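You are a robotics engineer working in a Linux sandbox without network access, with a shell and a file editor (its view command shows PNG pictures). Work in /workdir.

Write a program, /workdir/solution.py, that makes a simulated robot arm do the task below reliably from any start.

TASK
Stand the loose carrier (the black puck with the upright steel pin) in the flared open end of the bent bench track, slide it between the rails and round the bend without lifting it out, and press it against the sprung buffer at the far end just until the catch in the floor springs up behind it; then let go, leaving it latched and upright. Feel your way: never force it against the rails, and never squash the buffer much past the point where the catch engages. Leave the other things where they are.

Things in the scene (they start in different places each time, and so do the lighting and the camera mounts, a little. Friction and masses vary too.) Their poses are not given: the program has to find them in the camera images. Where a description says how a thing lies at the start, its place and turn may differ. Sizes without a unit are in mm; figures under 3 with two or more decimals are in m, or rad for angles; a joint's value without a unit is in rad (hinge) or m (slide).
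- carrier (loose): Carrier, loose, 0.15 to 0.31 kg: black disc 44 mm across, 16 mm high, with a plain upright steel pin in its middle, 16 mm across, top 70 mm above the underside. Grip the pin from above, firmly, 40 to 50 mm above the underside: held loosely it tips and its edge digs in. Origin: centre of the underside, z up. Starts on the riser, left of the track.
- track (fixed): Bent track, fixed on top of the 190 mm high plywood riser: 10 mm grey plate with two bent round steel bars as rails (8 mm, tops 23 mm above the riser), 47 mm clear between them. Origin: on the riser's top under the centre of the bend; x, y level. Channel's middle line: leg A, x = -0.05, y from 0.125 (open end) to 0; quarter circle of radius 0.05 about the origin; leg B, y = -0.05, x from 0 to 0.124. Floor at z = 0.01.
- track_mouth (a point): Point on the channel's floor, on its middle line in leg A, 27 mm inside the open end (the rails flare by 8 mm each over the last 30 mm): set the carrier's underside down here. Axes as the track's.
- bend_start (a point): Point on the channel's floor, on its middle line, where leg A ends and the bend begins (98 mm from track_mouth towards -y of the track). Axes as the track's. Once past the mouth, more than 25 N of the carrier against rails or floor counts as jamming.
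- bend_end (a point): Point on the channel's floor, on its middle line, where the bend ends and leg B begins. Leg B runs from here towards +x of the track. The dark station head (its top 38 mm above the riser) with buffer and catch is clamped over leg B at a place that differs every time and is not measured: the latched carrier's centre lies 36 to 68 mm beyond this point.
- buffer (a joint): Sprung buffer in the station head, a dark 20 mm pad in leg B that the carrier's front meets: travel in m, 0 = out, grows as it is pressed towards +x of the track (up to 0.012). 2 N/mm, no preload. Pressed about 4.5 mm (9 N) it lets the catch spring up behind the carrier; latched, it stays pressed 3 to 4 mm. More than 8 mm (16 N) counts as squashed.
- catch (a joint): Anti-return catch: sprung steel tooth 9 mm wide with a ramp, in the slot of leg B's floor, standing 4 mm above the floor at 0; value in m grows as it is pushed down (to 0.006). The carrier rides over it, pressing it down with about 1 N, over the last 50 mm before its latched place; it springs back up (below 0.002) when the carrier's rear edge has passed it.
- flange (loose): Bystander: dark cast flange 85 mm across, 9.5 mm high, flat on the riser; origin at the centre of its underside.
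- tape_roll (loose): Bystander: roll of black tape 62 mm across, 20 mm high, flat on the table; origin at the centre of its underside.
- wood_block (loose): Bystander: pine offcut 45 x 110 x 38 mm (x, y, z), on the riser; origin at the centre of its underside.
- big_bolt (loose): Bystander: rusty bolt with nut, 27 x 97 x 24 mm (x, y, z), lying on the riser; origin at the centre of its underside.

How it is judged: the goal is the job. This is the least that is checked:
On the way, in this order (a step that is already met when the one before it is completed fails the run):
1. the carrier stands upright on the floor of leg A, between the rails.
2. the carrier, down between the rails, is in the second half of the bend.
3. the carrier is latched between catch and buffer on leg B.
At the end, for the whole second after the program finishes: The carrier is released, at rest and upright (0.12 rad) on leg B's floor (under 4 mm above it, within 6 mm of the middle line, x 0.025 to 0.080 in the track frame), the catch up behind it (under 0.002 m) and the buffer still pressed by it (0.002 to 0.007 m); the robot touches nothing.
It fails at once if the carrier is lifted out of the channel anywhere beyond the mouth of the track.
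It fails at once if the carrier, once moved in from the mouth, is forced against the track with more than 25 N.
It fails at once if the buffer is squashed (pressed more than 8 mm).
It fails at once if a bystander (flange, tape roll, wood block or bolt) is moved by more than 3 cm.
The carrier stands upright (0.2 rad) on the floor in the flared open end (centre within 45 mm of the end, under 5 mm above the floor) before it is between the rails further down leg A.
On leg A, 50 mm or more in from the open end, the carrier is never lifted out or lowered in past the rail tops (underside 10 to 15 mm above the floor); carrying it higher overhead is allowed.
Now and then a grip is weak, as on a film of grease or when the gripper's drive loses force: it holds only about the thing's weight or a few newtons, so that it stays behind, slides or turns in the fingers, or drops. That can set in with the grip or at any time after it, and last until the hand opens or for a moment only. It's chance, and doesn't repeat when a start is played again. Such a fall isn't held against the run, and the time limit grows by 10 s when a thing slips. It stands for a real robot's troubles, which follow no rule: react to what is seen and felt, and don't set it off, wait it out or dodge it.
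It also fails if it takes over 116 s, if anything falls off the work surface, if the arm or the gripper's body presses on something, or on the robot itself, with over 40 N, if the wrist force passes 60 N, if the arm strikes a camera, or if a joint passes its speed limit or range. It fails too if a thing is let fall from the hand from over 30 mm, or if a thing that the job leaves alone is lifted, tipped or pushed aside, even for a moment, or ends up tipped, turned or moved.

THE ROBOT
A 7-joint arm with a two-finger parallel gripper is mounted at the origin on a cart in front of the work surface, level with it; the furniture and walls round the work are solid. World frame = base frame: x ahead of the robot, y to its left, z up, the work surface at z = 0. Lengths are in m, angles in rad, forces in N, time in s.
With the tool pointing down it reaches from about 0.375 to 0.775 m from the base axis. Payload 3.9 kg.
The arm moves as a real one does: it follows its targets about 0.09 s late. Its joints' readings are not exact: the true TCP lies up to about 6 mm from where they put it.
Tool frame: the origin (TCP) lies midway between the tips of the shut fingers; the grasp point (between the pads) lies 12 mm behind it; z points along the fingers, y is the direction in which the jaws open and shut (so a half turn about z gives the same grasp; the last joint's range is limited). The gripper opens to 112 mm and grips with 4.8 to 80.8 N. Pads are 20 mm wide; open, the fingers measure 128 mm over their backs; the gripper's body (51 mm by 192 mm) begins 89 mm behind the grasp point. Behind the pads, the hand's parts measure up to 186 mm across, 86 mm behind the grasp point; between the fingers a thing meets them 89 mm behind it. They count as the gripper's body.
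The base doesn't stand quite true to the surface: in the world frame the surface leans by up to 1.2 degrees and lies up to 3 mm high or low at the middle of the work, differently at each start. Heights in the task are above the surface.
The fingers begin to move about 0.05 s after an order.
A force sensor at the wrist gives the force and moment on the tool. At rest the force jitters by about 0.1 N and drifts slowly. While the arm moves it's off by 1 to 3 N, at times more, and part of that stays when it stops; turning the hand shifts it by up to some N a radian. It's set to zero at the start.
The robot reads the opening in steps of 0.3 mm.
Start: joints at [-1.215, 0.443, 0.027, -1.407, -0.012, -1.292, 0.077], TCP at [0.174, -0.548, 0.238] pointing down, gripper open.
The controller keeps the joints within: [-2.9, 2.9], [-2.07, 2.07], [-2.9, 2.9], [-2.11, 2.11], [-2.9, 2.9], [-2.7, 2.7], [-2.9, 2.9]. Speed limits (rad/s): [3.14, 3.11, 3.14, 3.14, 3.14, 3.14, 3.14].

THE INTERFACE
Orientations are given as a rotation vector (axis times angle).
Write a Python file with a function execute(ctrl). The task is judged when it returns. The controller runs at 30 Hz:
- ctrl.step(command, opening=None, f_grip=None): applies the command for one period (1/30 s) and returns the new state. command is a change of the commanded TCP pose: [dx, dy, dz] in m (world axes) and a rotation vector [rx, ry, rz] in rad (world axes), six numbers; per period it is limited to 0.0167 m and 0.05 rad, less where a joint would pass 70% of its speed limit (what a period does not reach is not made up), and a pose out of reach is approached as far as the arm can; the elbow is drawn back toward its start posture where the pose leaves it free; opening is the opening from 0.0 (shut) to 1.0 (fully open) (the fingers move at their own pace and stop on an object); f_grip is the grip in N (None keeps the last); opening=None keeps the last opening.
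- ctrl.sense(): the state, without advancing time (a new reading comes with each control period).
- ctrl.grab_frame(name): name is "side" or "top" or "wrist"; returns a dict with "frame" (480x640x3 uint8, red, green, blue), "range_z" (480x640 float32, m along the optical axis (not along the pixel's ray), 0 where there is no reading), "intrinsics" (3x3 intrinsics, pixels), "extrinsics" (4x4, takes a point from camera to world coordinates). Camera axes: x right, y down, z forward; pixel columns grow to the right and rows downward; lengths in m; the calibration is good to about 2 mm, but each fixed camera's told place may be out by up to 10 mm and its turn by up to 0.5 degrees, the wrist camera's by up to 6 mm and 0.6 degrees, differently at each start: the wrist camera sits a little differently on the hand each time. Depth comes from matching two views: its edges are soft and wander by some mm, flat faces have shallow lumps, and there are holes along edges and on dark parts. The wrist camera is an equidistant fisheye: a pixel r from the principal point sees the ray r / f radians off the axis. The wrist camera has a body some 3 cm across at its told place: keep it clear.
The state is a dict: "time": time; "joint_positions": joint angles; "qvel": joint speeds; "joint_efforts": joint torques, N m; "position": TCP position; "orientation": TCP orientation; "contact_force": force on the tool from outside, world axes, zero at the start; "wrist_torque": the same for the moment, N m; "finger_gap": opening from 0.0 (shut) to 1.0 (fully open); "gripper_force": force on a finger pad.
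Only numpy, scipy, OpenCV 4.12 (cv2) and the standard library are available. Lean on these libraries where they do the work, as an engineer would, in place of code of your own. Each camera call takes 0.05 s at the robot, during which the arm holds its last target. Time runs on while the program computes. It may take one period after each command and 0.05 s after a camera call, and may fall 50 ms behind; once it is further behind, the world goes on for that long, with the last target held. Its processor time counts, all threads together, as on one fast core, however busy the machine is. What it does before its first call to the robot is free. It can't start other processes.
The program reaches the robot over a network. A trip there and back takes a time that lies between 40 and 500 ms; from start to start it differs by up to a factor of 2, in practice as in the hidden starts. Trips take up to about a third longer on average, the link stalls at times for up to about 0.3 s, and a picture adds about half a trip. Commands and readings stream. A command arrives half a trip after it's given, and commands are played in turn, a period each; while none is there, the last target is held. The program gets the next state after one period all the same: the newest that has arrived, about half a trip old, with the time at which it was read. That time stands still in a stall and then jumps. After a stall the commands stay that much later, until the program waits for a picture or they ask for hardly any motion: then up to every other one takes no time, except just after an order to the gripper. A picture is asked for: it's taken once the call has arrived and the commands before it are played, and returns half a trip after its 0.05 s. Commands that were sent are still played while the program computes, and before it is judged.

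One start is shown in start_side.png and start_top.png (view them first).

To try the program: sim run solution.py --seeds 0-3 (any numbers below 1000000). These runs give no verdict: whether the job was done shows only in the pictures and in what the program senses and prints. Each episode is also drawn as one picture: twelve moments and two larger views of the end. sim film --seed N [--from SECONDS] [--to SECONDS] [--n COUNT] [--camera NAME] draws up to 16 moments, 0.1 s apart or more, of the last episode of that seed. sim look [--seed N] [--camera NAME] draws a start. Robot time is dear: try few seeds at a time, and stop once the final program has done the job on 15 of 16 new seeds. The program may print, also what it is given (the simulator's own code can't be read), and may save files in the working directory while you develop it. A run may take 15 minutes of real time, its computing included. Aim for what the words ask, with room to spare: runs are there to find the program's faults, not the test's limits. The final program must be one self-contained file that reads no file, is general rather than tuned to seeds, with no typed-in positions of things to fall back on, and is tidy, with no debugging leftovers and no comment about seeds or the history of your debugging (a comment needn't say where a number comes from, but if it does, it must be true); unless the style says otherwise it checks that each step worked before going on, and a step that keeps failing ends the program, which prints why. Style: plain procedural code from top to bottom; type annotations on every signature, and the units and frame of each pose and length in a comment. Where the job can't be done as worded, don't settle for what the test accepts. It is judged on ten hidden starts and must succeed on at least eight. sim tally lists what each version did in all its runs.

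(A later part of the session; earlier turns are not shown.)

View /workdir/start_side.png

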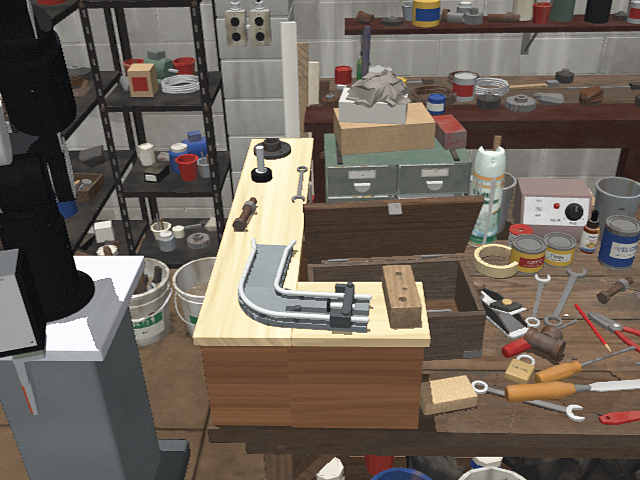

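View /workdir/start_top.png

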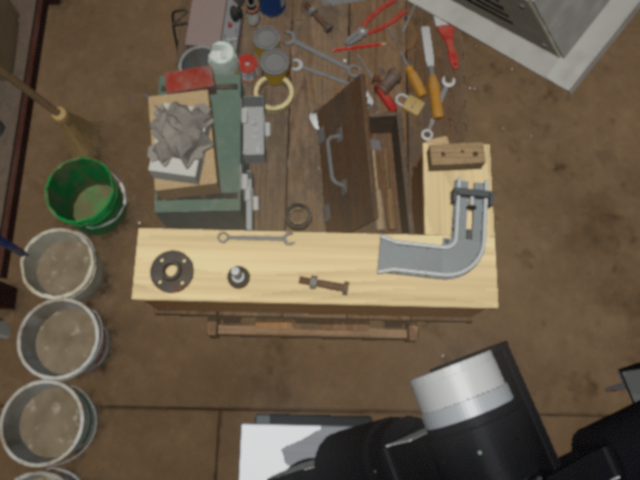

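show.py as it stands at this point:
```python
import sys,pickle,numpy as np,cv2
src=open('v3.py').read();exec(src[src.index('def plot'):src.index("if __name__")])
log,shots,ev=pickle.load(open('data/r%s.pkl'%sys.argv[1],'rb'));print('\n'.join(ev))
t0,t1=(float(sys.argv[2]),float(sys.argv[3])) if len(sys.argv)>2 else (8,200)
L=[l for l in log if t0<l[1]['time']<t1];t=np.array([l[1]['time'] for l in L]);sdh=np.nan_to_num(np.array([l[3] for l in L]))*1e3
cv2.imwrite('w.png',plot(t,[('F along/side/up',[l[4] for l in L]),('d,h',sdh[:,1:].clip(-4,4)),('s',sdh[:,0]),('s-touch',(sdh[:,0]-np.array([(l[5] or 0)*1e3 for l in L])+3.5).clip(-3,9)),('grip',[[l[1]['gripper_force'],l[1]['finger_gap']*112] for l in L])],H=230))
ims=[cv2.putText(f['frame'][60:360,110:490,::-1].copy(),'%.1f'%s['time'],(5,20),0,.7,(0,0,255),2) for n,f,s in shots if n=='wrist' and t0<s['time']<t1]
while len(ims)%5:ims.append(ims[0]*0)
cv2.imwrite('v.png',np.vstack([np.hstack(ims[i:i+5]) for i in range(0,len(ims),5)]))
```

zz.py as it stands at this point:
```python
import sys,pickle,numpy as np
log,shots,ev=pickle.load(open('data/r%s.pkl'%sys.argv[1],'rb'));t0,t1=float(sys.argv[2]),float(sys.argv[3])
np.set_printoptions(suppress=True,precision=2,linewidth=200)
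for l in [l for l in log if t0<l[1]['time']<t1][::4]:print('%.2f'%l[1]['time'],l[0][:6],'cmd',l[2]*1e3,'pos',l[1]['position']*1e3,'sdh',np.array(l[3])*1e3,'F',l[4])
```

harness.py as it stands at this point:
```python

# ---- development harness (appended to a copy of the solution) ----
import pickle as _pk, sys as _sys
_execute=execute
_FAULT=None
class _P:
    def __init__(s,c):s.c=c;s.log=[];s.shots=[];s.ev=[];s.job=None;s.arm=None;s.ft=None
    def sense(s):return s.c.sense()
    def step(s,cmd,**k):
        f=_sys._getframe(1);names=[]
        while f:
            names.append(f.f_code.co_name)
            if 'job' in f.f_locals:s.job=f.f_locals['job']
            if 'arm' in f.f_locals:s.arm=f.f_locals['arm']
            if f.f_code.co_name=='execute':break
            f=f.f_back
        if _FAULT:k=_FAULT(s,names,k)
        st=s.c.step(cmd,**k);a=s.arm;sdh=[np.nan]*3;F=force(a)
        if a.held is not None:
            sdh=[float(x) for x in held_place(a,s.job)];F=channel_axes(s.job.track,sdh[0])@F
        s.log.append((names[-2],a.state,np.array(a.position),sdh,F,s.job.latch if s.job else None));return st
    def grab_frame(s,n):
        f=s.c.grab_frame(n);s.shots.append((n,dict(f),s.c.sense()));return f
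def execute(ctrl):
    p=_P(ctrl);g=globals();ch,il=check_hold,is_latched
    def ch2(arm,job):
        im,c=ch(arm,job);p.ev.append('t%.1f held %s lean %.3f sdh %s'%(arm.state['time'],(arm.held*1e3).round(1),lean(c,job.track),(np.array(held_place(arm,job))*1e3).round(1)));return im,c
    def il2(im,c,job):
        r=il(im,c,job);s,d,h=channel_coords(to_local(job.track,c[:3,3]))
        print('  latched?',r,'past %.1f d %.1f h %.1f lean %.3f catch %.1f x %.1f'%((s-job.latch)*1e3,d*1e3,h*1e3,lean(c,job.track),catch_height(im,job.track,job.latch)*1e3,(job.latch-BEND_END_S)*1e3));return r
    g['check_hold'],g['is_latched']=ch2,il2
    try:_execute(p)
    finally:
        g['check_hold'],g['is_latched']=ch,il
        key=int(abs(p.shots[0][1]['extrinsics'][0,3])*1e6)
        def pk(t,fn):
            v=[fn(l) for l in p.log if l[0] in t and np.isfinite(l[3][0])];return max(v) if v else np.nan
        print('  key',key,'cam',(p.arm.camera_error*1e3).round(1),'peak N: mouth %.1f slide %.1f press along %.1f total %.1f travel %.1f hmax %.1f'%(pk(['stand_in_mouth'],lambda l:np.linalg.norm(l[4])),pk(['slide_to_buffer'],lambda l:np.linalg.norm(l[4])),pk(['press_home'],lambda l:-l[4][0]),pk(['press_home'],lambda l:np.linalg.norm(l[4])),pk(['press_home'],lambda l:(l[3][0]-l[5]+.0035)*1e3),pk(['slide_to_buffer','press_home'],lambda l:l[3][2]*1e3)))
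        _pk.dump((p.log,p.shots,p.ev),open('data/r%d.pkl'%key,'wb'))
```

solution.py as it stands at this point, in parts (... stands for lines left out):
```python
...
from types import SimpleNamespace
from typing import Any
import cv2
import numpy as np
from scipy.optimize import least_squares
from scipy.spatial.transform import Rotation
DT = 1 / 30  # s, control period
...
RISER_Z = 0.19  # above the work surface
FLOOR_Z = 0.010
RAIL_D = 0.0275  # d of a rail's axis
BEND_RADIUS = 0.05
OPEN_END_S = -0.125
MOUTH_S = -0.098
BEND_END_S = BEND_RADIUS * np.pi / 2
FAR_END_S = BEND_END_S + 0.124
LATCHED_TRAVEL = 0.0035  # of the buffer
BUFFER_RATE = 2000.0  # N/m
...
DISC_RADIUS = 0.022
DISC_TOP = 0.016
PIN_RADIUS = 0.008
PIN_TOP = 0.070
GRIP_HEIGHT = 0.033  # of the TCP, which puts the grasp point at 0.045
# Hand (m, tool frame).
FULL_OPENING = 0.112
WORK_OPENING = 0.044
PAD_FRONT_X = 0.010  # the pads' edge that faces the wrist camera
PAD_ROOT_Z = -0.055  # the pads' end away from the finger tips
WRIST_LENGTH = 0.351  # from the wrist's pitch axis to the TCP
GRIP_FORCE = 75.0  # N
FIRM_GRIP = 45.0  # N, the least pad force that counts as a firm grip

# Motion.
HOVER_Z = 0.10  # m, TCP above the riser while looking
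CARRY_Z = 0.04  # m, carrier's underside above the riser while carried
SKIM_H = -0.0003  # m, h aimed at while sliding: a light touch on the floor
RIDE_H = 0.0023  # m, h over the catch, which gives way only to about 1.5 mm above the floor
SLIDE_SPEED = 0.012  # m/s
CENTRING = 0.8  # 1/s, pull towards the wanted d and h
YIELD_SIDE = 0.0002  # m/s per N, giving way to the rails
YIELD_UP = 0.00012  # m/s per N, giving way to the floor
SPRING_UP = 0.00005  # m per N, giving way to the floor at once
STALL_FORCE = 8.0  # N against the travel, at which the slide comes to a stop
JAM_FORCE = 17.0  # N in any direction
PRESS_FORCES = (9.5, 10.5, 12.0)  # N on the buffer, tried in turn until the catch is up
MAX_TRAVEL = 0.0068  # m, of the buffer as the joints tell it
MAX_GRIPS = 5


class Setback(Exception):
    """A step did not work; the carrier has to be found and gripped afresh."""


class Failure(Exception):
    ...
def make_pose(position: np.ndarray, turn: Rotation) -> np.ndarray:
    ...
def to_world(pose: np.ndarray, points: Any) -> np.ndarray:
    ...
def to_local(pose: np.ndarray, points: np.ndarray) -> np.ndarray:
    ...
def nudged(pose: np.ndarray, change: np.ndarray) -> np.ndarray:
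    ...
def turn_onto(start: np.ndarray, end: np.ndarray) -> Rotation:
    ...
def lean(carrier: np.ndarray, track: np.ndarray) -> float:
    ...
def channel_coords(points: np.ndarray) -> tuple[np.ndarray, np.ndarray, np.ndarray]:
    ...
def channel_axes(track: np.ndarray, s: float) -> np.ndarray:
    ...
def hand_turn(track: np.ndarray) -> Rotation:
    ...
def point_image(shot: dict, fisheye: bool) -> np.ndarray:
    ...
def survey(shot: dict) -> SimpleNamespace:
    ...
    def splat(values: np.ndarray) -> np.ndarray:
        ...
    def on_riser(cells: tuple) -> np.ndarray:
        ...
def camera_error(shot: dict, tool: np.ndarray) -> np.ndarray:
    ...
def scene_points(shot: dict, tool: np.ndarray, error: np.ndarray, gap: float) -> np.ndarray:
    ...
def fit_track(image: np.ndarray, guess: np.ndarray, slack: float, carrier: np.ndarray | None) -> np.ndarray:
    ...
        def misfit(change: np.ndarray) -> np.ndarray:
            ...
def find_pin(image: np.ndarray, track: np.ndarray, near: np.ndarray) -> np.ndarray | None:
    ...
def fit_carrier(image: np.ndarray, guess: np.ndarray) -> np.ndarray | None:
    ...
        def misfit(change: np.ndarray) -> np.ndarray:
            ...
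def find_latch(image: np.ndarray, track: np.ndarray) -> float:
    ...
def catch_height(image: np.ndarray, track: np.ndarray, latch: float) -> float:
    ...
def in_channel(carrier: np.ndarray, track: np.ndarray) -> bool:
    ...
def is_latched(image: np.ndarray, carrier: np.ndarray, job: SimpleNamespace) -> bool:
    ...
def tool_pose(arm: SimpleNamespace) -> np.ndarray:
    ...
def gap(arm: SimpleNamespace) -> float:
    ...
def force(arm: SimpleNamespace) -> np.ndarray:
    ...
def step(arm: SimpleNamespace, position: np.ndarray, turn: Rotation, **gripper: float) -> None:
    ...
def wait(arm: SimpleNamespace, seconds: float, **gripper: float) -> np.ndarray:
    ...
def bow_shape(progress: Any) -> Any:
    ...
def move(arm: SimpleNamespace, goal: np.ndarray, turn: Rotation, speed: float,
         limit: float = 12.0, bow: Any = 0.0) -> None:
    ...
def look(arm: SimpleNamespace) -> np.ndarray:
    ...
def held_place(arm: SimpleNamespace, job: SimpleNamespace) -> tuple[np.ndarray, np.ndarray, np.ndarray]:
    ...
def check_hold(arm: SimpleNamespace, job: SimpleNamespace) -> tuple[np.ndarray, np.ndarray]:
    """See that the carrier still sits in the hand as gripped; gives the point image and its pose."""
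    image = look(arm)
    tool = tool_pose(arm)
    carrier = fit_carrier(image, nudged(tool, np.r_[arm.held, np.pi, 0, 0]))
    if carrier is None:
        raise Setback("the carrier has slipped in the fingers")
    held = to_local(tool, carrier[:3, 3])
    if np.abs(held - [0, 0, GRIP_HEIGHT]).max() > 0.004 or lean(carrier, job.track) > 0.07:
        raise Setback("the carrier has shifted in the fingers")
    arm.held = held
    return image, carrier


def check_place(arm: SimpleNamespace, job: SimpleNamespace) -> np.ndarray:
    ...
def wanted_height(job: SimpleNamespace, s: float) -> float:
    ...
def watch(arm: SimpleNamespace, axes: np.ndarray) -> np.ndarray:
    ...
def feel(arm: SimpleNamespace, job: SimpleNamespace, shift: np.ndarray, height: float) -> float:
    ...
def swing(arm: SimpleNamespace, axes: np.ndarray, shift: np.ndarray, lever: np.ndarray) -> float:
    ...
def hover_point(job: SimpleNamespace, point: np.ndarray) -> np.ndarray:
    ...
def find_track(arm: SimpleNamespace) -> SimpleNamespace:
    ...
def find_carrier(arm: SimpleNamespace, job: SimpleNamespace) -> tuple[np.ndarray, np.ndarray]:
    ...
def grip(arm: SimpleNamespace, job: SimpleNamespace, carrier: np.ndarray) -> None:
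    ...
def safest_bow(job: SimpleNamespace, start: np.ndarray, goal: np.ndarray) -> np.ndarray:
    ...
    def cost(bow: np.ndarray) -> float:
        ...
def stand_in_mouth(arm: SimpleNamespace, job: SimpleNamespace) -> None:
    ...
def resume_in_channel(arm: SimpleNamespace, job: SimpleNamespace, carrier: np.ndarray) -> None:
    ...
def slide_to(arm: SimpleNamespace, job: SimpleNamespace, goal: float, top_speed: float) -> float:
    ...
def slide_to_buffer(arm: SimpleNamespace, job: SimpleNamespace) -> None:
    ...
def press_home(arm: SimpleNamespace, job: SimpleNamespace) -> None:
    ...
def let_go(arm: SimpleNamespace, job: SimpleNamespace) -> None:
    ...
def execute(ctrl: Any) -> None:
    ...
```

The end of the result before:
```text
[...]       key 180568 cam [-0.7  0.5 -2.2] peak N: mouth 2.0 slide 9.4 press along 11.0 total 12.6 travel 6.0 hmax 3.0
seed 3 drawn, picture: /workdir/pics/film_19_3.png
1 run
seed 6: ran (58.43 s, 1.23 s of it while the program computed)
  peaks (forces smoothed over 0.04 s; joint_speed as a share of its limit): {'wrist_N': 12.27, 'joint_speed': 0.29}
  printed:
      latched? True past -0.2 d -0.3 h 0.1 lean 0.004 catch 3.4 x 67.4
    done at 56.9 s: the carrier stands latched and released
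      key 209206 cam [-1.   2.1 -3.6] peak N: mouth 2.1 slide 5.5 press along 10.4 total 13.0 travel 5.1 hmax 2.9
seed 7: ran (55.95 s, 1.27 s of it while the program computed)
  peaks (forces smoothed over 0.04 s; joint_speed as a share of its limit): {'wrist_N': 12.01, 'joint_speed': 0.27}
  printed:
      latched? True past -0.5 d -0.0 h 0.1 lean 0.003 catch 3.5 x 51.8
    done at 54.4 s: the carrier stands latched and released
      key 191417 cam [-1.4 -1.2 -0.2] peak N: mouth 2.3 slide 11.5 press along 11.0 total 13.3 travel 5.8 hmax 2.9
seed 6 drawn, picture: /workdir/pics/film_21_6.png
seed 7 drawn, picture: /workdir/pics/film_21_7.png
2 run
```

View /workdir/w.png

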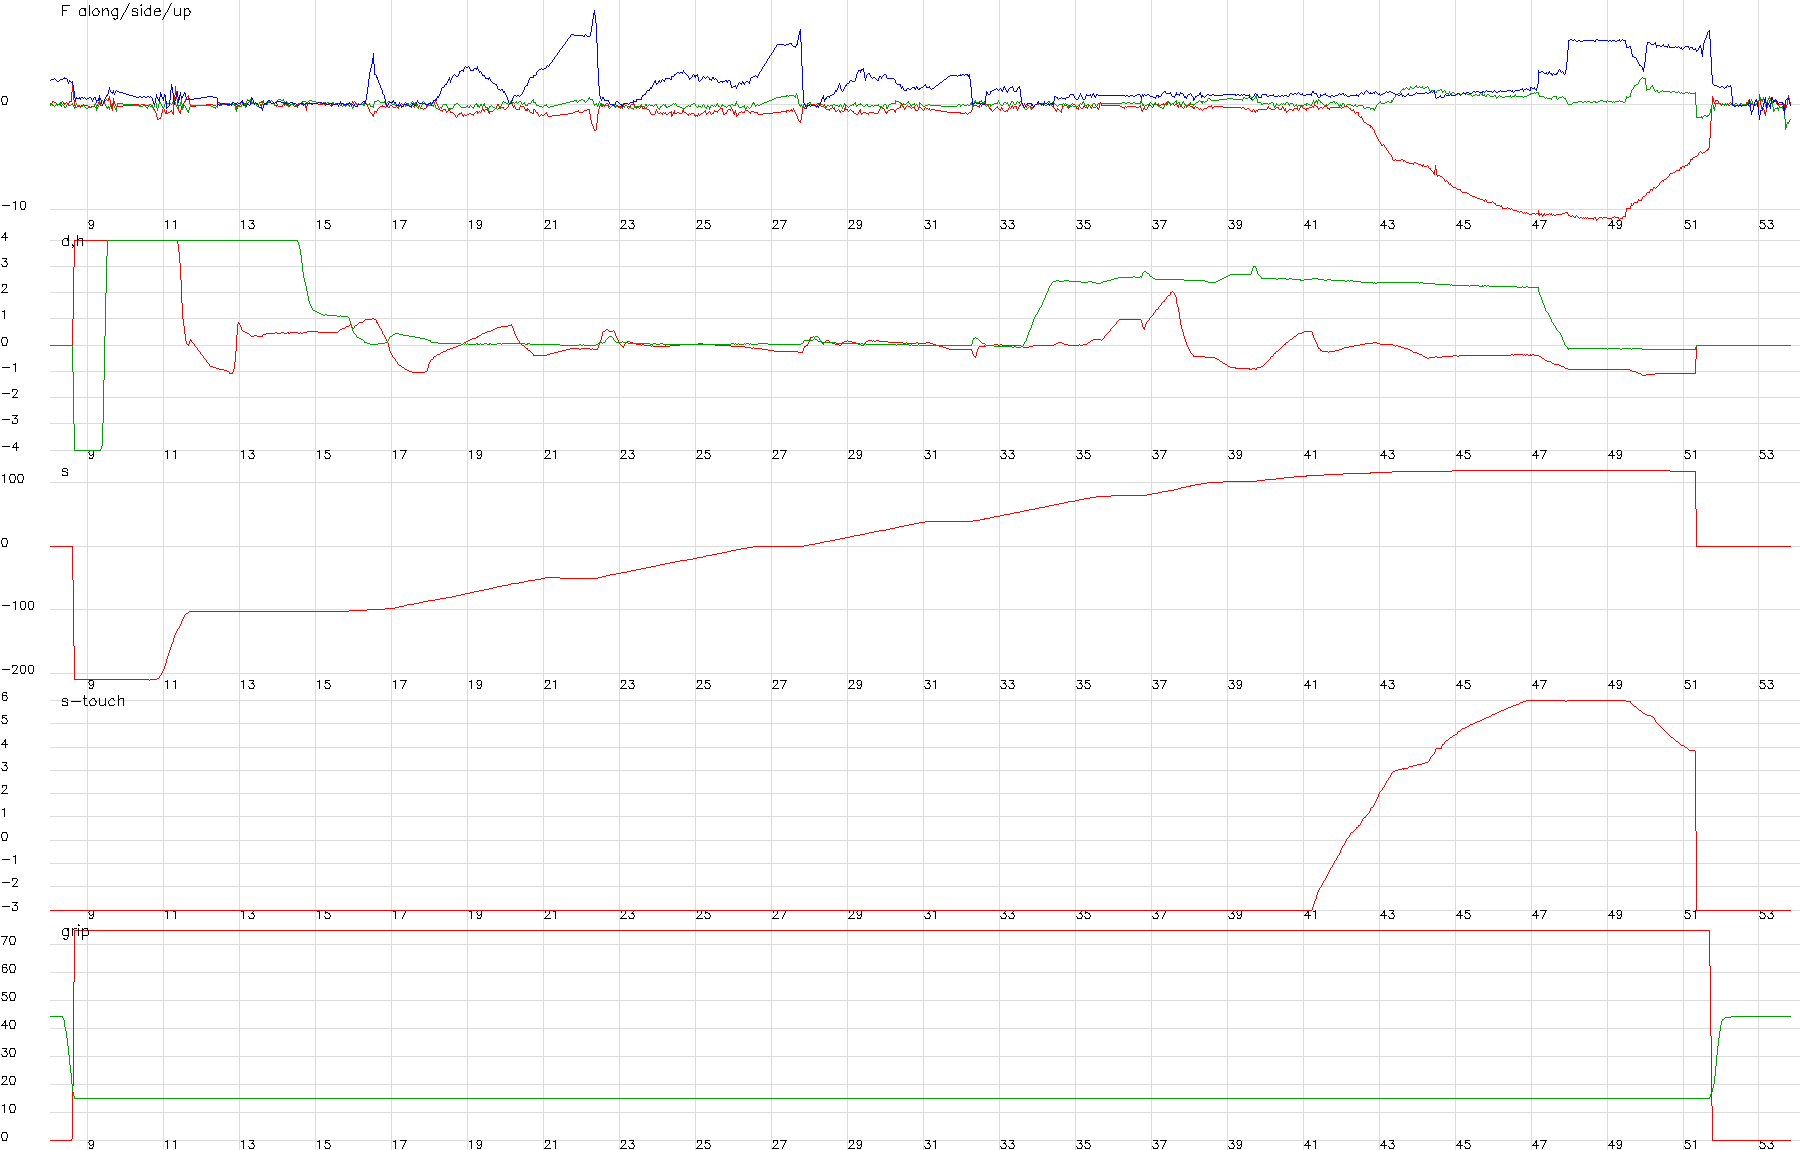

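```bash
cd /workdir; python3 - <<'E'
h=open('harness.py').read()
h=h.replace("st=s.c.step(cmd,**k);a=s.arm;","st=s.spoof(s.c.step(cmd,**k));a=s.arm;").replace("def sense(s):return s.c.sense()","""def spoof(s,st):
        if s.ft is not None and st['finger_gap']*112<19 and st['finger_gap']*112>12 or 0<st['time']-getattr(s,'fend',-9)<.6 and st['finger_gap']*112>12 and st['finger_gap']*112<19:st=dict(st);st['gripper_force']=75.;st['finger_gap']=14.9/112
        return st
    def sense(s):return s.spoof(s.c.sense())""")
open('harness.py','w').write(h)
open('fault.py','w').write('''
def _FAULT(p,names,k):
    a=p.arm;t=a.state['time']
    if p.ft is not None:
        if k.get('opening',0)>.3:p.ft=None;return k
        if t>p.ft:p.ft=None;p.fend=t;return dict(k,opening=0.)
        return k
    if _PLAN and a.held is not None:
        s,d,h=held_place(a,p.job);cond,dur=_PLAN[0]
        if cond(names,s,h,p.job):
            _PLAN.pop(0);p.ft=t+dur;print('  FAULT at %.1f s=%.0f h=%.0f'%(t,s*1e3,h*1e3));return dict(k,opening=16.6/112)
    return k
''')
E
mk(){ cat solution.py harness.py fault.py > $1; echo "_PLAN=[$2]" >> $1; }
mk fa.py "(lambda n,s,h,j:True,99),(lambda n,s,h,j:h>.028 and s>-.25,.5),(lambda n,s,h,j:s>-.04 and h<.002,99)"
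mk fb.py "(lambda n,s,h,j:s>-.11 and h>.02,.5),(lambda n,s,h,j:s>j.latch-.04 and h<.004,99),(lambda n,s,h,j:'swing' in n,99)"
sim run fa.py --seeds 1; sim run fb.py --seeds 8
```

```text
seed 1: ran (86.38 s, 1.66 s of it while the program computed)
  peaks (forces smoothed over 0.04 s; joint_speed as a share of its limit): {'wrist_N': 10.8, 'joint_speed': 0.27}
  printed:
      FAULT at 9.1 s=-346 h=-9
    at 10.6 s: the carrier has slipped in the fingers; gripping afresh
      latched? False past -471.9 d -31.7 h -9.4 lean 0.008 catch nan x 45.9
      FAULT at 21.2 s=-249 h=30
    at 22.1 s: the pin is no longer tight between the fingers; gripping afresh
      latched? False past -320.7 d -54.5 h -10.0 lean 0.018 catch nan x 45.9
      FAULT at 43.6 s=-40 h=0
    at 47.5 s: the carrier has slipped in the fingers; gripping afresh
      latched? False past -160.3 d 0.5 h -0.1 lean 0.001 catch 4.0 x 45.9
      latched? True past 0.4 d -0.6 h -0.0 lean 0.007 catch 3.2 x 45.5
    done at 84.8 s: the carrier stands latched and released
      key 227288 cam [-3.1 -3.7 -0.7] peak N: mouth 7.6 slide 11.8 press along 10.6 total 12.1 travel 5.9 hmax 2.9
seed 1 drawn, picture: /workdir/pics/film_22_1.png
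1 run
seed 8: ran (77.13 s, 1.59 s of it while the program computed)
  peaks (forces smoothed over 0.04 s; joint_speed as a share of its limit): {'wrist_N': 28.07, 'joint_speed': 0.27}
  printed:
      FAULT at 15.3 s=-108 h=30
    at 16.1 s: the carrier has slipped in the fingers; gripping afresh
      latched? False past -245.0 d 0.2 h 0.1 lean 0.007 catch 3.6 x 64.6
      FAULT at 46.0 s=103 h=2
    at 56.2 s: the carrier is jamming; gripping afresh
      latched? False past -5.4 d -0.9 h 1.1 lean 0.052 catch 3.2 x 64.6
    at 61.7 s: the hand met something on its way; gripping afresh
      latched? False past -7.5 d -1.6 h 1.1 lean 0.064 catch 1.9 x 64.6
    at 67.2 s: the hand met something on its way; gripping afresh
      latched? False past -8.8 d -1.2 h 1.2 lean 0.059 catch nan x 64.6
    at 72.9 s: the hand met something on its way; gripping afresh
      latched? False past -10.5 d -0.9 h 1.4 lean 0.067 catch nan x 64.6
    stopped: the carrier is not latched after 5 grips
      key 191484 cam [-2.2 -1.7 -0.3] peak N: mouth 2.1 slide 15.7 press along 11.7 total 16.9 travel 4.8 hmax 2.8
seed 8 drawn, picture: /workdir/pics/film_23_8.png
1 run
```

```bash
cd /workdir; python3 show.py 191484 44 70; python3 zz.py 191484 59.5 62.5; sed -n '/^def grip/,$p' solution.py
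```

View /workdir/w.png

View /workdir/v.png

```text
t11.6 held [-0.9  0.1 33.4] lean 0.008 sdh [-438.6   -1.8   30.8]
t23.7 held [-0.6 -0.2 33.3] lean 0.006 sdh [-101.8   -0.8    0.2]
t29.4 held [-0.5  0.5 33.3] lean 0.012 sdh [-50.2   0.3   0. ]
t34.7 held [-0.   0.4 33.4] lean 0.010 sdh [ 0.9 -0.  -0. ]
t39.0 held [-0.5  0.1 33.3] lean 0.006 sdh [39.  -0.6  0.1]
t43.4 held [ 0.2  0.2 33.4] lean 0.007 sdh [78.6  0.7  0.1]
t48.6 held [-0.2  3.  34.1] lean 0.046 sdh [124.4  -0.5   1.9]
59.52 grip cmd [ 561.64 -279.71  280.5 ] pos [ 562.33 -277.4   292.39] sdh [nan nan nan] F [-0.73 -1.39 -0.48]
59.64 grip cmd [ 561.12 -279.72  271.12] pos [ 562.11 -279.71  289.66] sdh [nan nan nan] F [ 0.24  0.05 -0.39]
59.80 grip cmd [ 560.54 -279.73  260.68] pos [ 562.39 -279.81  286.89] sdh [nan nan nan] F [-0.42  0.34  0.53]
59.93 grip cmd [ 560.   -279.75  250.88] pos [ 562.18 -279.42  278.47] sdh [nan nan nan] F [ 0.16 -0.24  0.83]
60.07 grip cmd [ 559.58 -279.76  243.31] pos [ 561.82 -279.33  267.84] sdh [nan nan nan] F [0.52 0.11 0.5 ]
60.17 grip cmd [ 559.35 -279.76  239.18] pos [ 560.62 -280.12  258.68] sdh [nan nan nan] F [ 0.    0.11 -0.11]
60.33 grip cmd [ 559.32 -279.76  238.65] pos [ 559.3  -281.09  247.47] sdh [nan nan nan] F [-0.01  0.31 -0.29]
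60.46 grip cmd [ 559.32 -279.76  238.65] pos [ 558.64 -281.37  242.41] sdh [nan nan nan] F [-0.06  0.11 -0.43]
60.60 grip cmd [ 559.32 -279.76  238.65] pos [ 558.73 -281.68  240.08] sdh [nan nan nan] F [ 0.09  0.19 -0.14]
60.72 grip cmd [ 559.32 -279.76  238.65] pos [ 558.54 -281.73  239.27] sdh [nan nan nan] F [-0.17 -0.01  2.37]
60.83 grip cmd [ 559.32 -279.76  238.65] pos [ 558.61 -281.61  239.28] sdh [nan nan nan] F [-0.21  0.12  2.63]
61.00 grip cmd [ 559.32 -279.76  238.65] pos [ 559.11 -280.6   239.27] sdh [nan nan nan] F [ 0.02 -0.16  2.31]
61.13 grip cmd [ 559.32 -279.76  238.65] pos [ 559.31 -280.22  239.27] sdh [nan nan nan] F [-0.07  0.01  2.56]
61.27 grip cmd [ 559.32 -279.76  238.65] pos [ 559.55 -280.02  239.24] sdh [137.97  -0.61   1.7 ] F [-0.15  0.56  1.96]
61.40 resume cmd [ 559.28 -279.76  238.68] pos [ 559.55 -280.    239.24] sdh [137.97  -0.63   1.7 ] F [-0.22  0.43  2.13]
61.52 resume cmd [ 558.59 -279.7   239.18] pos [ 559.55 -280.    239.23] sdh [137.97  -0.63   1.69] F [-0.19  0.34  2.16]
61.66 resume cmd [ 557.75 -279.64  239.79] pos [ 559.37 -280.25  239.23] sdh [137.78  -0.38   1.69] F [0.19 0.37 2.37]
61.80 let_go cmd [ 557.61 -279.63  239.89] pos [ 559.35 -280.32  238.91] sdh [nan nan nan] F [-2.5   1.14 31.41]
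61.92 let_go cmd [ 557.61 -279.63  239.89] pos [ 558.76 -279.75  239.32] sdh [nan nan nan] F [-2.97 -3.02 23.45]
62.06 let_go cmd [ 557.61 -279.63  239.89] pos [ 559.17 -277.81  238.34] sdh [nan nan nan] F [ 0.68 -0.29  1.78]
62.21 let_go cmd [ 557.61 -279.63  239.89] pos [ 558.47 -277.2   237.21] sdh [nan nan nan] F [0.16 0.18 2.51]
62.33 let_go cmd [ 557.61 -279.63  239.89] pos [ 557.85 -278.61  237.24] sdh [nan nan nan] F [-0.52  0.21  1.84]
62.47 let_go cmd [ 557.61 -279.63  239.89] pos [ 557.35 -279.88  238.66] sdh [nan nan nan] F [ 0.16 -0.18  2.42]
def grip(arm: SimpleNamespace, job: SimpleNamespace, carrier: np.ndarray) -> None:
    """Grip the pin of the carrier (pose) from above."""
    top, axis = to_world(carrier, [0, 0, PIN_TOP]), job.track[:3, 2]
    if lean(carrier, job.track) > 0.03:
        axis = carrier[:3, 2]
    turn = turn_onto(job.track[:3, 2], axis) * hand_turn(job.track)
    move(arm, top + 0.015 * axis, turn, 0.08)
    move(arm, top - (PIN_TOP - GRIP_HEIGHT) * axis, turn, 0.05, limit=8.0)
    arm.zero = wait(arm, 0.4) - [0, 0, 2.3]  # N, about the carrier's weight
    for _ in range(60):
        wait(arm, DT, opening=0.0, f_grip=GRIP_FORCE)
        if arm.state["gripper_force"] > FIRM_GRIP:
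            break
    else:
        raise Setback("the fingers do not grip firmly")
    arm.held, arm.borne = np.array([0, 0, GRIP_HEIGHT]), 0.0
    wait(arm, 0.1)


def safest_bow(job: SimpleNamespace, start: np.ndarray, goal: np.ndarray) -> np.ndarray:
    """The detour (m, world) between two points (m, world) that stays most over bare riser."""
    layout = job.layout
    progress = np.linspace(0, 1, 60)[:, None]
    line = start + progress * (goal - start) + layout.track[:3, 3] - job.track[:3, 3]

    def cost(bow: np.ndarray) -> float:
        path = (line + bow_shape(progress) * bow)[:, :2]
        cells = np.clip(np.round((path - layout.corner) / layout.cell), 0, np.array(layout.hazard.shape) - 1)
        return (layout.hazard[tuple(cells.astype(int).T)][1:] + 0.05) @ np.linalg.norm(np.diff(path, axis=0), axis=1)

    return min((side * job.track[:3, 0] for side in np.linspace(-0.06, 0.06, 25)), key=cost)


def stand_in_mouth(arm: SimpleNamespace, job: SimpleNamespace) -> None:
    """Lift the gripped carrier, carry it to the mouth and stand it on the floor there."""
    up, upright = job.track[:3, 2], hand_turn(job.track)
    start = to_world(job.track, np.r_[to_local(job.track, arm.position)[:2], CARRY_Z + GRIP_HEIGHT])
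    move(arm, start, arm.turn, 0.05)
    if (upright * arm.turn.inv()).magnitude() > 0.01:
        move(arm, start, upright, 0.05)
    check_hold(arm, job)
    if arm.state["gripper_force"] < FIRM_GRIP:
        raise Setback("the grip has gone weak")

    landing = np.array([-BEND_RADIUS, -MOUTH_S + 0.005, FLOOR_Z])  # m, track frame: just short of the mouth point
    goal = to_world(job.track, np.r_[landing[:2], CARRY_Z + GRIP_HEIGHT])
    move(arm, goal, upright, 0.12, bow=safest_bow(job, start, goal))
    wait(arm, 0.2)
    image, carrier = check_hold(arm, job)
    job.track = fit_track(image, job.track, 0.004, carrier)
    arm.zero = wait(arm, 0.15)

    landed = arm.position + to_world(job.track, landing) - carrier[:3, 3]  # m, world: the TCP
    move(arm, landed + 0.015 * up, upright, 0.025, limit=6.0)
    move(arm, landed + 0.0009 * up, upright, 0.009, limit=6.0)
    wait(arm, 0.3)

    # Touch down while creeping forward, so that no joint has to reverse with the carrier on the floor.
    glide = np.array([0.003, 0, -0.0006]) @ channel_axes(job.track, MOUTH_S)  # m/s, world
    for _ in range(round(5 / DT)):
        feel(arm, job, glide * DT, held_place(arm, job)[2])
        if force(arm) @ up > 1.2 and held_place(arm, job)[2] < 0.0015:
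            return
    raise Setback("no floor is felt in the mouth")


def resume_in_channel(arm: SimpleNamespace, job: SimpleNamespace, carrier: np.ndarray) -> None:
    """Bring a carrier just gripped in the channel (pose) upright and to its height for sliding."""
    s, _, h = channel_coords(to_local(job.track, carrier[:3, 3]))
    rise = max(wanted_height(job, s) - h, 0.0)
    righting = GRIP_HEIGHT * (job.track[:3, 2] + arm.turn.apply([0, 0, 1]))
    move(arm, arm.position + rise * job.track[:3, 2] + righting, hand_turn(job.track), 0.006, limit=JAM_FORCE)
    check_place(arm, job)


def slide_to(arm: SimpleNamespace, job: SimpleNamespace, goal: float, top_speed: float) -> float:
    """Slide the carrier forward to s = goal (m) at up to top_speed (m/s); gives its usual drag (N)."""
    s, speed, drags = float(held_place(arm, job)[0]), 0.0, [0.0]
    for _ in range(round((2 * max(goal - s, 0) / top_speed + 3) / DT)):
        if s >= goal:
            return float(np.median(drags))
        easy = top_speed * np.clip(1.2 * (1 - drags[-1] / STALL_FORCE), 0, 1)
        speed = min(easy, speed + 0.04 * DT, 0.002 + 4 * (goal - s))
        rise = wanted_height(job, s + speed * DT) - wanted_height(job, s)
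        shift = np.array([speed * DT, 0, rise]) @ channel_axes(job.track, s + speed * DT / 2)
        drags.append(feel(arm, job, shift, wanted_height(job, held_place(arm, job)[0])))
        s += speed * DT
    raise Setback("the carrier does not slide on")


def slide_to_buffer(arm: SimpleNamespace, job: SimpleNamespace) -> None:
    """Slide down leg A and round the bend, stopping on the way to check the hold and the rails."""
    for stop in (-0.05, 0.0, BEND_END_S / 2, BEND_END_S, job.latch - 0.016):
        if held_place(arm, job)[0] < stop - 0.005:
            slide_to(arm, job, stop, SLIDE_SPEED)
            image = check_place(arm, job)
            if stop == 0.0:
                job.latch = find_latch(image, job.track)


def press_home(arm: SimpleNamespace, job: SimpleNamespace) -> None:
    """Press the buffer until the catch is up behind the carrier, then leave the load to the catch.

    Under load the shoulder and elbow stick when they reverse and then lurch, which would lift the
    carrier back over the catch. So the wrist does the pressing and the easing off.
    """
    axes = channel_axes(job.track, job.latch)
    forward, _, up = axes
    from_wrist = -WRIST_LENGTH * up
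    press = PRESS_FORCES[min(job.presses, len(PRESS_FORCES) - 1)]

    drag = np.clip(slide_to(arm, job, job.latch - LATCHED_TRAVEL - 0.003, 0.007), -2.0, 2.0)
    for _ in range(round(5 / DT)):
        push = feel(arm, job, 0.003 * DT * forward, RIDE_H) - drag
        s, _, height = held_place(arm, job)
        if push > 2.0 or s > job.latch:
            break
    touch = s - max(push, 0.0) / BUFFER_RATE  # s at which the carrier meets the buffer

    for _ in range(round(10 / DT)):
        speed = np.clip(0.0006 * (press - push), 0.0012, 0.004)
        push = 0.5 * push + 0.5 * (swing(arm, axes, speed * DT * forward, from_wrist) - drag)
        s = held_place(arm, job)[0]
        if push >= press or s > touch + MAX_TRAVEL:
            break
    else:
        raise Setback("the buffer does not give way")
    job.presses += 1

    # Down to the floor first: a carrier that sinks while it rests on the catch drags the catch down.
    drop = height + 0.0009  # m; the loaded arm falls short of what it is told
    for _ in range(40):
        swing(arm, axes, -drop / 40 * up, arm.position * [1, 1, 0])  # about the shoulder
    wait(arm, 0.3)
    for _ in range(round(8 / DT)):
        push = swing(arm, axes, -np.clip(0.0003 * push, 0.0015, 0.003) * DT * forward, from_wrist) - drag
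        if push < 4.5:  # N; the rest comes off while the order to open is on its way
            return
    raise Setback("the load does not come off the hand")


def let_go(arm: SimpleNamespace, job: SimpleNamespace) -> None:
    """Set down what is in the fingers, open them and rise clear."""
    holding, arm.held = arm.held is not None, None
    if holding:
        job.near = to_world(tool_pose(arm), [0, 0, GRIP_HEIGHT])
        s, d, h = channel_coords(to_local(job.track, job.near))
        drop = h if s > OPEN_END_S and abs(d) < 0.04 else h + FLOOR_Z
        if drop > 0.005 and gap(arm) > PIN_RADIUS:
            # A light grip lets the pin slide up between the pads if the carrier lands early.
            wait(arm, 0.2, f_grip=8.0)
            move(arm, arm.position - (drop - 0.001) * job.track[:3, 2], arm.turn, 0.025, limit=35.0)
    for _ in range(60):
        wait(arm, DT, opening=WORK_OPENING / FULL_OPENING, f_grip=GRIP_FORCE)
        if gap(arm) > WORK_OPENING - 0.003:
            break
    else:
        raise Failure("the fingers do not open")
    arm.zero = wait(arm, 0.3)
    rise = HOVER_Z - to_local(job.track, arm.position)[2]
    move(arm, arm.position - rise * arm.turn.apply([0, 0, 1]), arm.turn, 0.06)


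def execute(ctrl: Any) -> None:
    """Do the job; after any setback, find the carrier again and go on from where it is."""
    state = ctrl.sense()
    arm = SimpleNamespace(ctrl=ctrl, state=state, position=np.array(state["position"]),
                          turn=Rotation.from_rotvec(state["orientation"]),
                          camera_error=None, zero=np.zeros(3), borne=0.0, held=None)
    try:
        job = find_track(arm)
        image, carrier = find_carrier(arm, job)
        for _ in range(MAX_GRIPS):
            try:
                grip(arm, job, carrier)
                if in_channel(carrier, job.track):
                    resume_in_channel(arm, job, carrier)
                else:
                    stand_in_mouth(arm, job)
                slide_to_buffer(arm, job)
                press_home(arm, job)
            except Setback as setback:
                print(f"at {arm.state['time']:.1f} s: {setback}; gripping afresh")
            let_go(arm, job)
            image, carrier = find_carrier(arm, job)
            if is_latched(image, carrier, job):
                print(f"done at {arm.state['time']:.1f} s: the carrier stands latched and released")
                return
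        raise Failure(f"the carrier is not latched after {MAX_GRIPS} grips")
    except (Setback, Failure) as reason:
        print(f"stopped: {reason}")
```

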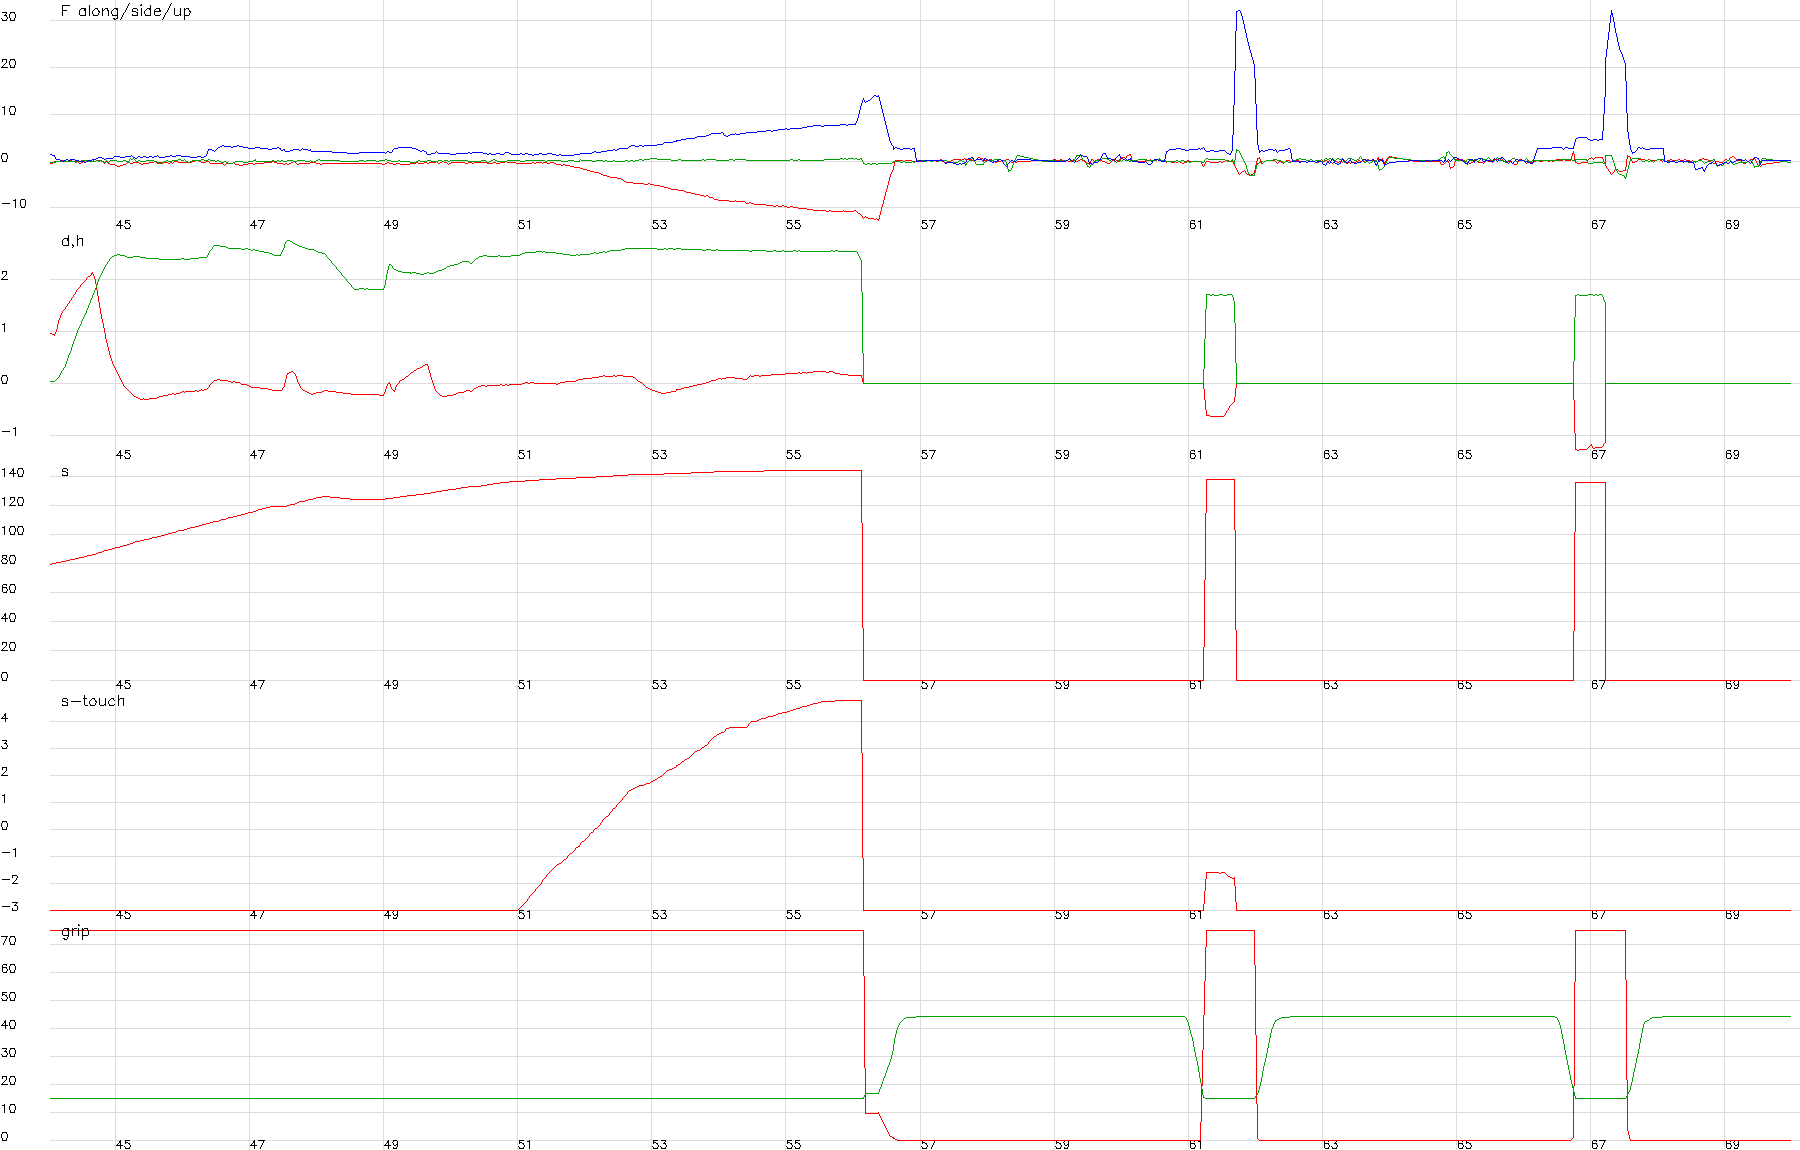

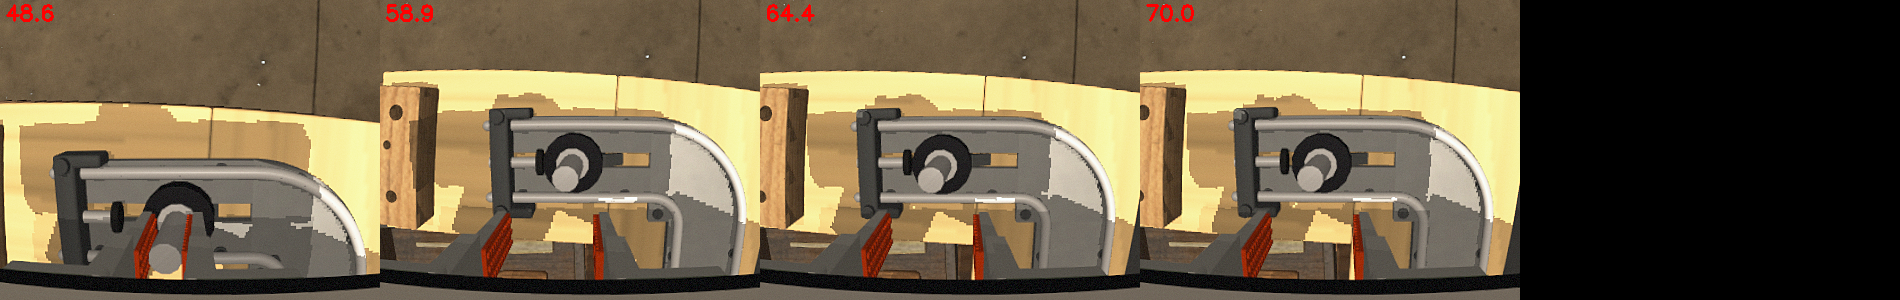

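```bash
cd /workdir; python3 - <<'E'
s=open('solution.py').read()
def rep(a,b,n=1):
    global s
    assert s.count(a)==n,(a,s.count(a))
    s=s.replace(a,b)
rep("FIRM_GRIP = 45.0","LIGHT_GRIP = 9.0  # N: carries the carrier, but lets the pin slide when it meets something\nFIRM_GRIP = 45.0")
rep("MAX_GRIPS = 5","MAX_GRIPS = 6")
rep("lean(carrier, job.track) > 0.07","lean(carrier, job.track) > 0.045")
a=s.index("def grip(");b=s.index("def safest_bow")
s=s[:a]+'''def reach_pin(arm: SimpleNamespace, job: SimpleNamespace, carrier: np.ndarray) -> None:
    """Bring the open fingers down round the pin of the carrier (pose), along it if it leans on something."""
    axis = job.track[:3, 2]
    if lean(carrier, job.track) > 0.04 and not in_channel(carrier, job.track):
        axis = carrier[:3, 2]
    turn = turn_onto(job.track[:3, 2], axis) * hand_turn(job.track)
    goal = to_world(carrier, [0, 0, GRIP_HEIGHT])
    move(arm, goal + (PIN_TOP - GRIP_HEIGHT + 0.015) * axis, turn, 0.08)
    move(arm, goal, turn, 0.05, limit=8.0)
    arm.zero = wait(arm, 0.5) - [0, 0, 2.3]  # N, about the carrier's weight
    arm.borne = 0.0


def close_fingers(arm: SimpleNamespace, strength: float) -> None:
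    """Grip the pin with the given strength (N)."""
    for _ in range(round(1.5 / DT)):
        wait(arm, DT, opening=0.0, f_grip=strength)
        if arm.state["gripper_force"] > 0.7 * strength and gap(arm) < 2 * PIN_RADIUS + 0.003:
            arm.held = np.array([0, 0, GRIP_HEIGHT])
            wait(arm, 0.1)
            return
    raise Setback("the fingers do not grip as ordered")


'''+s[b:]
rep('''    """Lift the gripped carrier, carry it to the mouth and stand it on the floor there."""
''','''    """Grip and lift the carrier, carry it to the mouth and stand it on the floor there."""
    close_fingers(arm, GRIP_FORCE)
''')
a=s.index("def resume_in_channel");b=s.index("def slide_to(")
s=s[:a]+'''def grip_in_channel(arm: SimpleNamespace, job: SimpleNamespace, carrier: np.ndarray) -> None:
    """Grip the carrier (pose) where it stands in the channel.

    It may sit tilted on the catch, so it is held lightly until it is raised enough to come upright.
    """
    s, _, h = channel_coords(to_local(job.track, carrier[:3, 3]))
    close_fingers(arm, LIGHT_GRIP)
    rise = max(wanted_height(job, s) - h, 0.0008)
    move(arm, arm.position + rise * job.track[:3, 2], arm.turn, 0.005, limit=JAM_FORCE)
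    wait(arm, 0.7)
    close_fingers(arm, GRIP_FORCE)
    check_place(arm, job)


'''+s[b:]
rep("grip(arm, job, carrier)\n                if","reach_pin(arm, job, carrier)\n                if")
rep("resume_in_channel(arm","grip_in_channel(arm")
rep("f_grip=8.0","f_grip=LIGHT_GRIP")
rep("            # A light grip lets the pin slide up between the pads if the carrier lands early.\n","")
rep('''* [1, 1, 0])  # about the shoulder
''','''* [1, 1, 0])  # about the shoulder
        if force(arm) @ up > 6.0:
            break
''')
open('solution.py','w').write(s)
E
mk(){ cat solution.py harness.py fault.py > $1; echo "_PLAN=[$2]" >> $1; }
mk fb.py "(lambda n,s,h,j:s>j.latch-.04 and h<.004,99),(lambda n,s,h,j:'swing' in n,99)"
sim run fb.py --seeds 8; python3 show.py 191484 36 100
```

View /workdir/w.png

```text
seed 8: ran (58.77 s, 1.27 s of it while the program computed)
  peaks (forces smoothed over 0.04 s; joint_speed as a share of its limit): {'wrist_N': 13.01, 'joint_speed': 0.27}
  printed:
      FAULT at 42.6 s=103 h=2
      latched? True past -1.3 d 0.3 h 0.1 lean 0.004 catch 2.4 x 64.2
    done at 57.2 s: the carrier stands latched and released
      key 191484 cam [-2.2 -1.7 -0.3] peak N: mouth 2.4 slide 17.0 press along 10.7 total 14.0 travel 4.7 hmax 2.9
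seed 8 drawn, picture: /workdir/pics/film_24_8.png
1 run
t11.8 held [-0.4  0.3 33.8] lean 0.015 sdh [-438.7   -1.6   30.5]
t16.2 held [-0.6  0.2 33.3] lean 0.015 sdh [-103.2    0.2   30.3]
t26.0 held [-0.1  0.1 33.3] lean 0.009 sdh [-48.6  -0.4   0.2]
t31.2 held [-0.3  0.7 33.3] lean 0.015 sdh [0.3 0.6 0.2]
t35.6 held [ 0.3  0.4 33.4] lean 0.009 sdh [39.7  0.2  0.1]
t40.0 held [ 0.1  0.1 33.4] lean 0.006 sdh [78.9 -0.2  0.2]
t45.2 held [-0.1  2.7 34.1] lean 0.043 sdh [124.6  -0.2   1.8]
```

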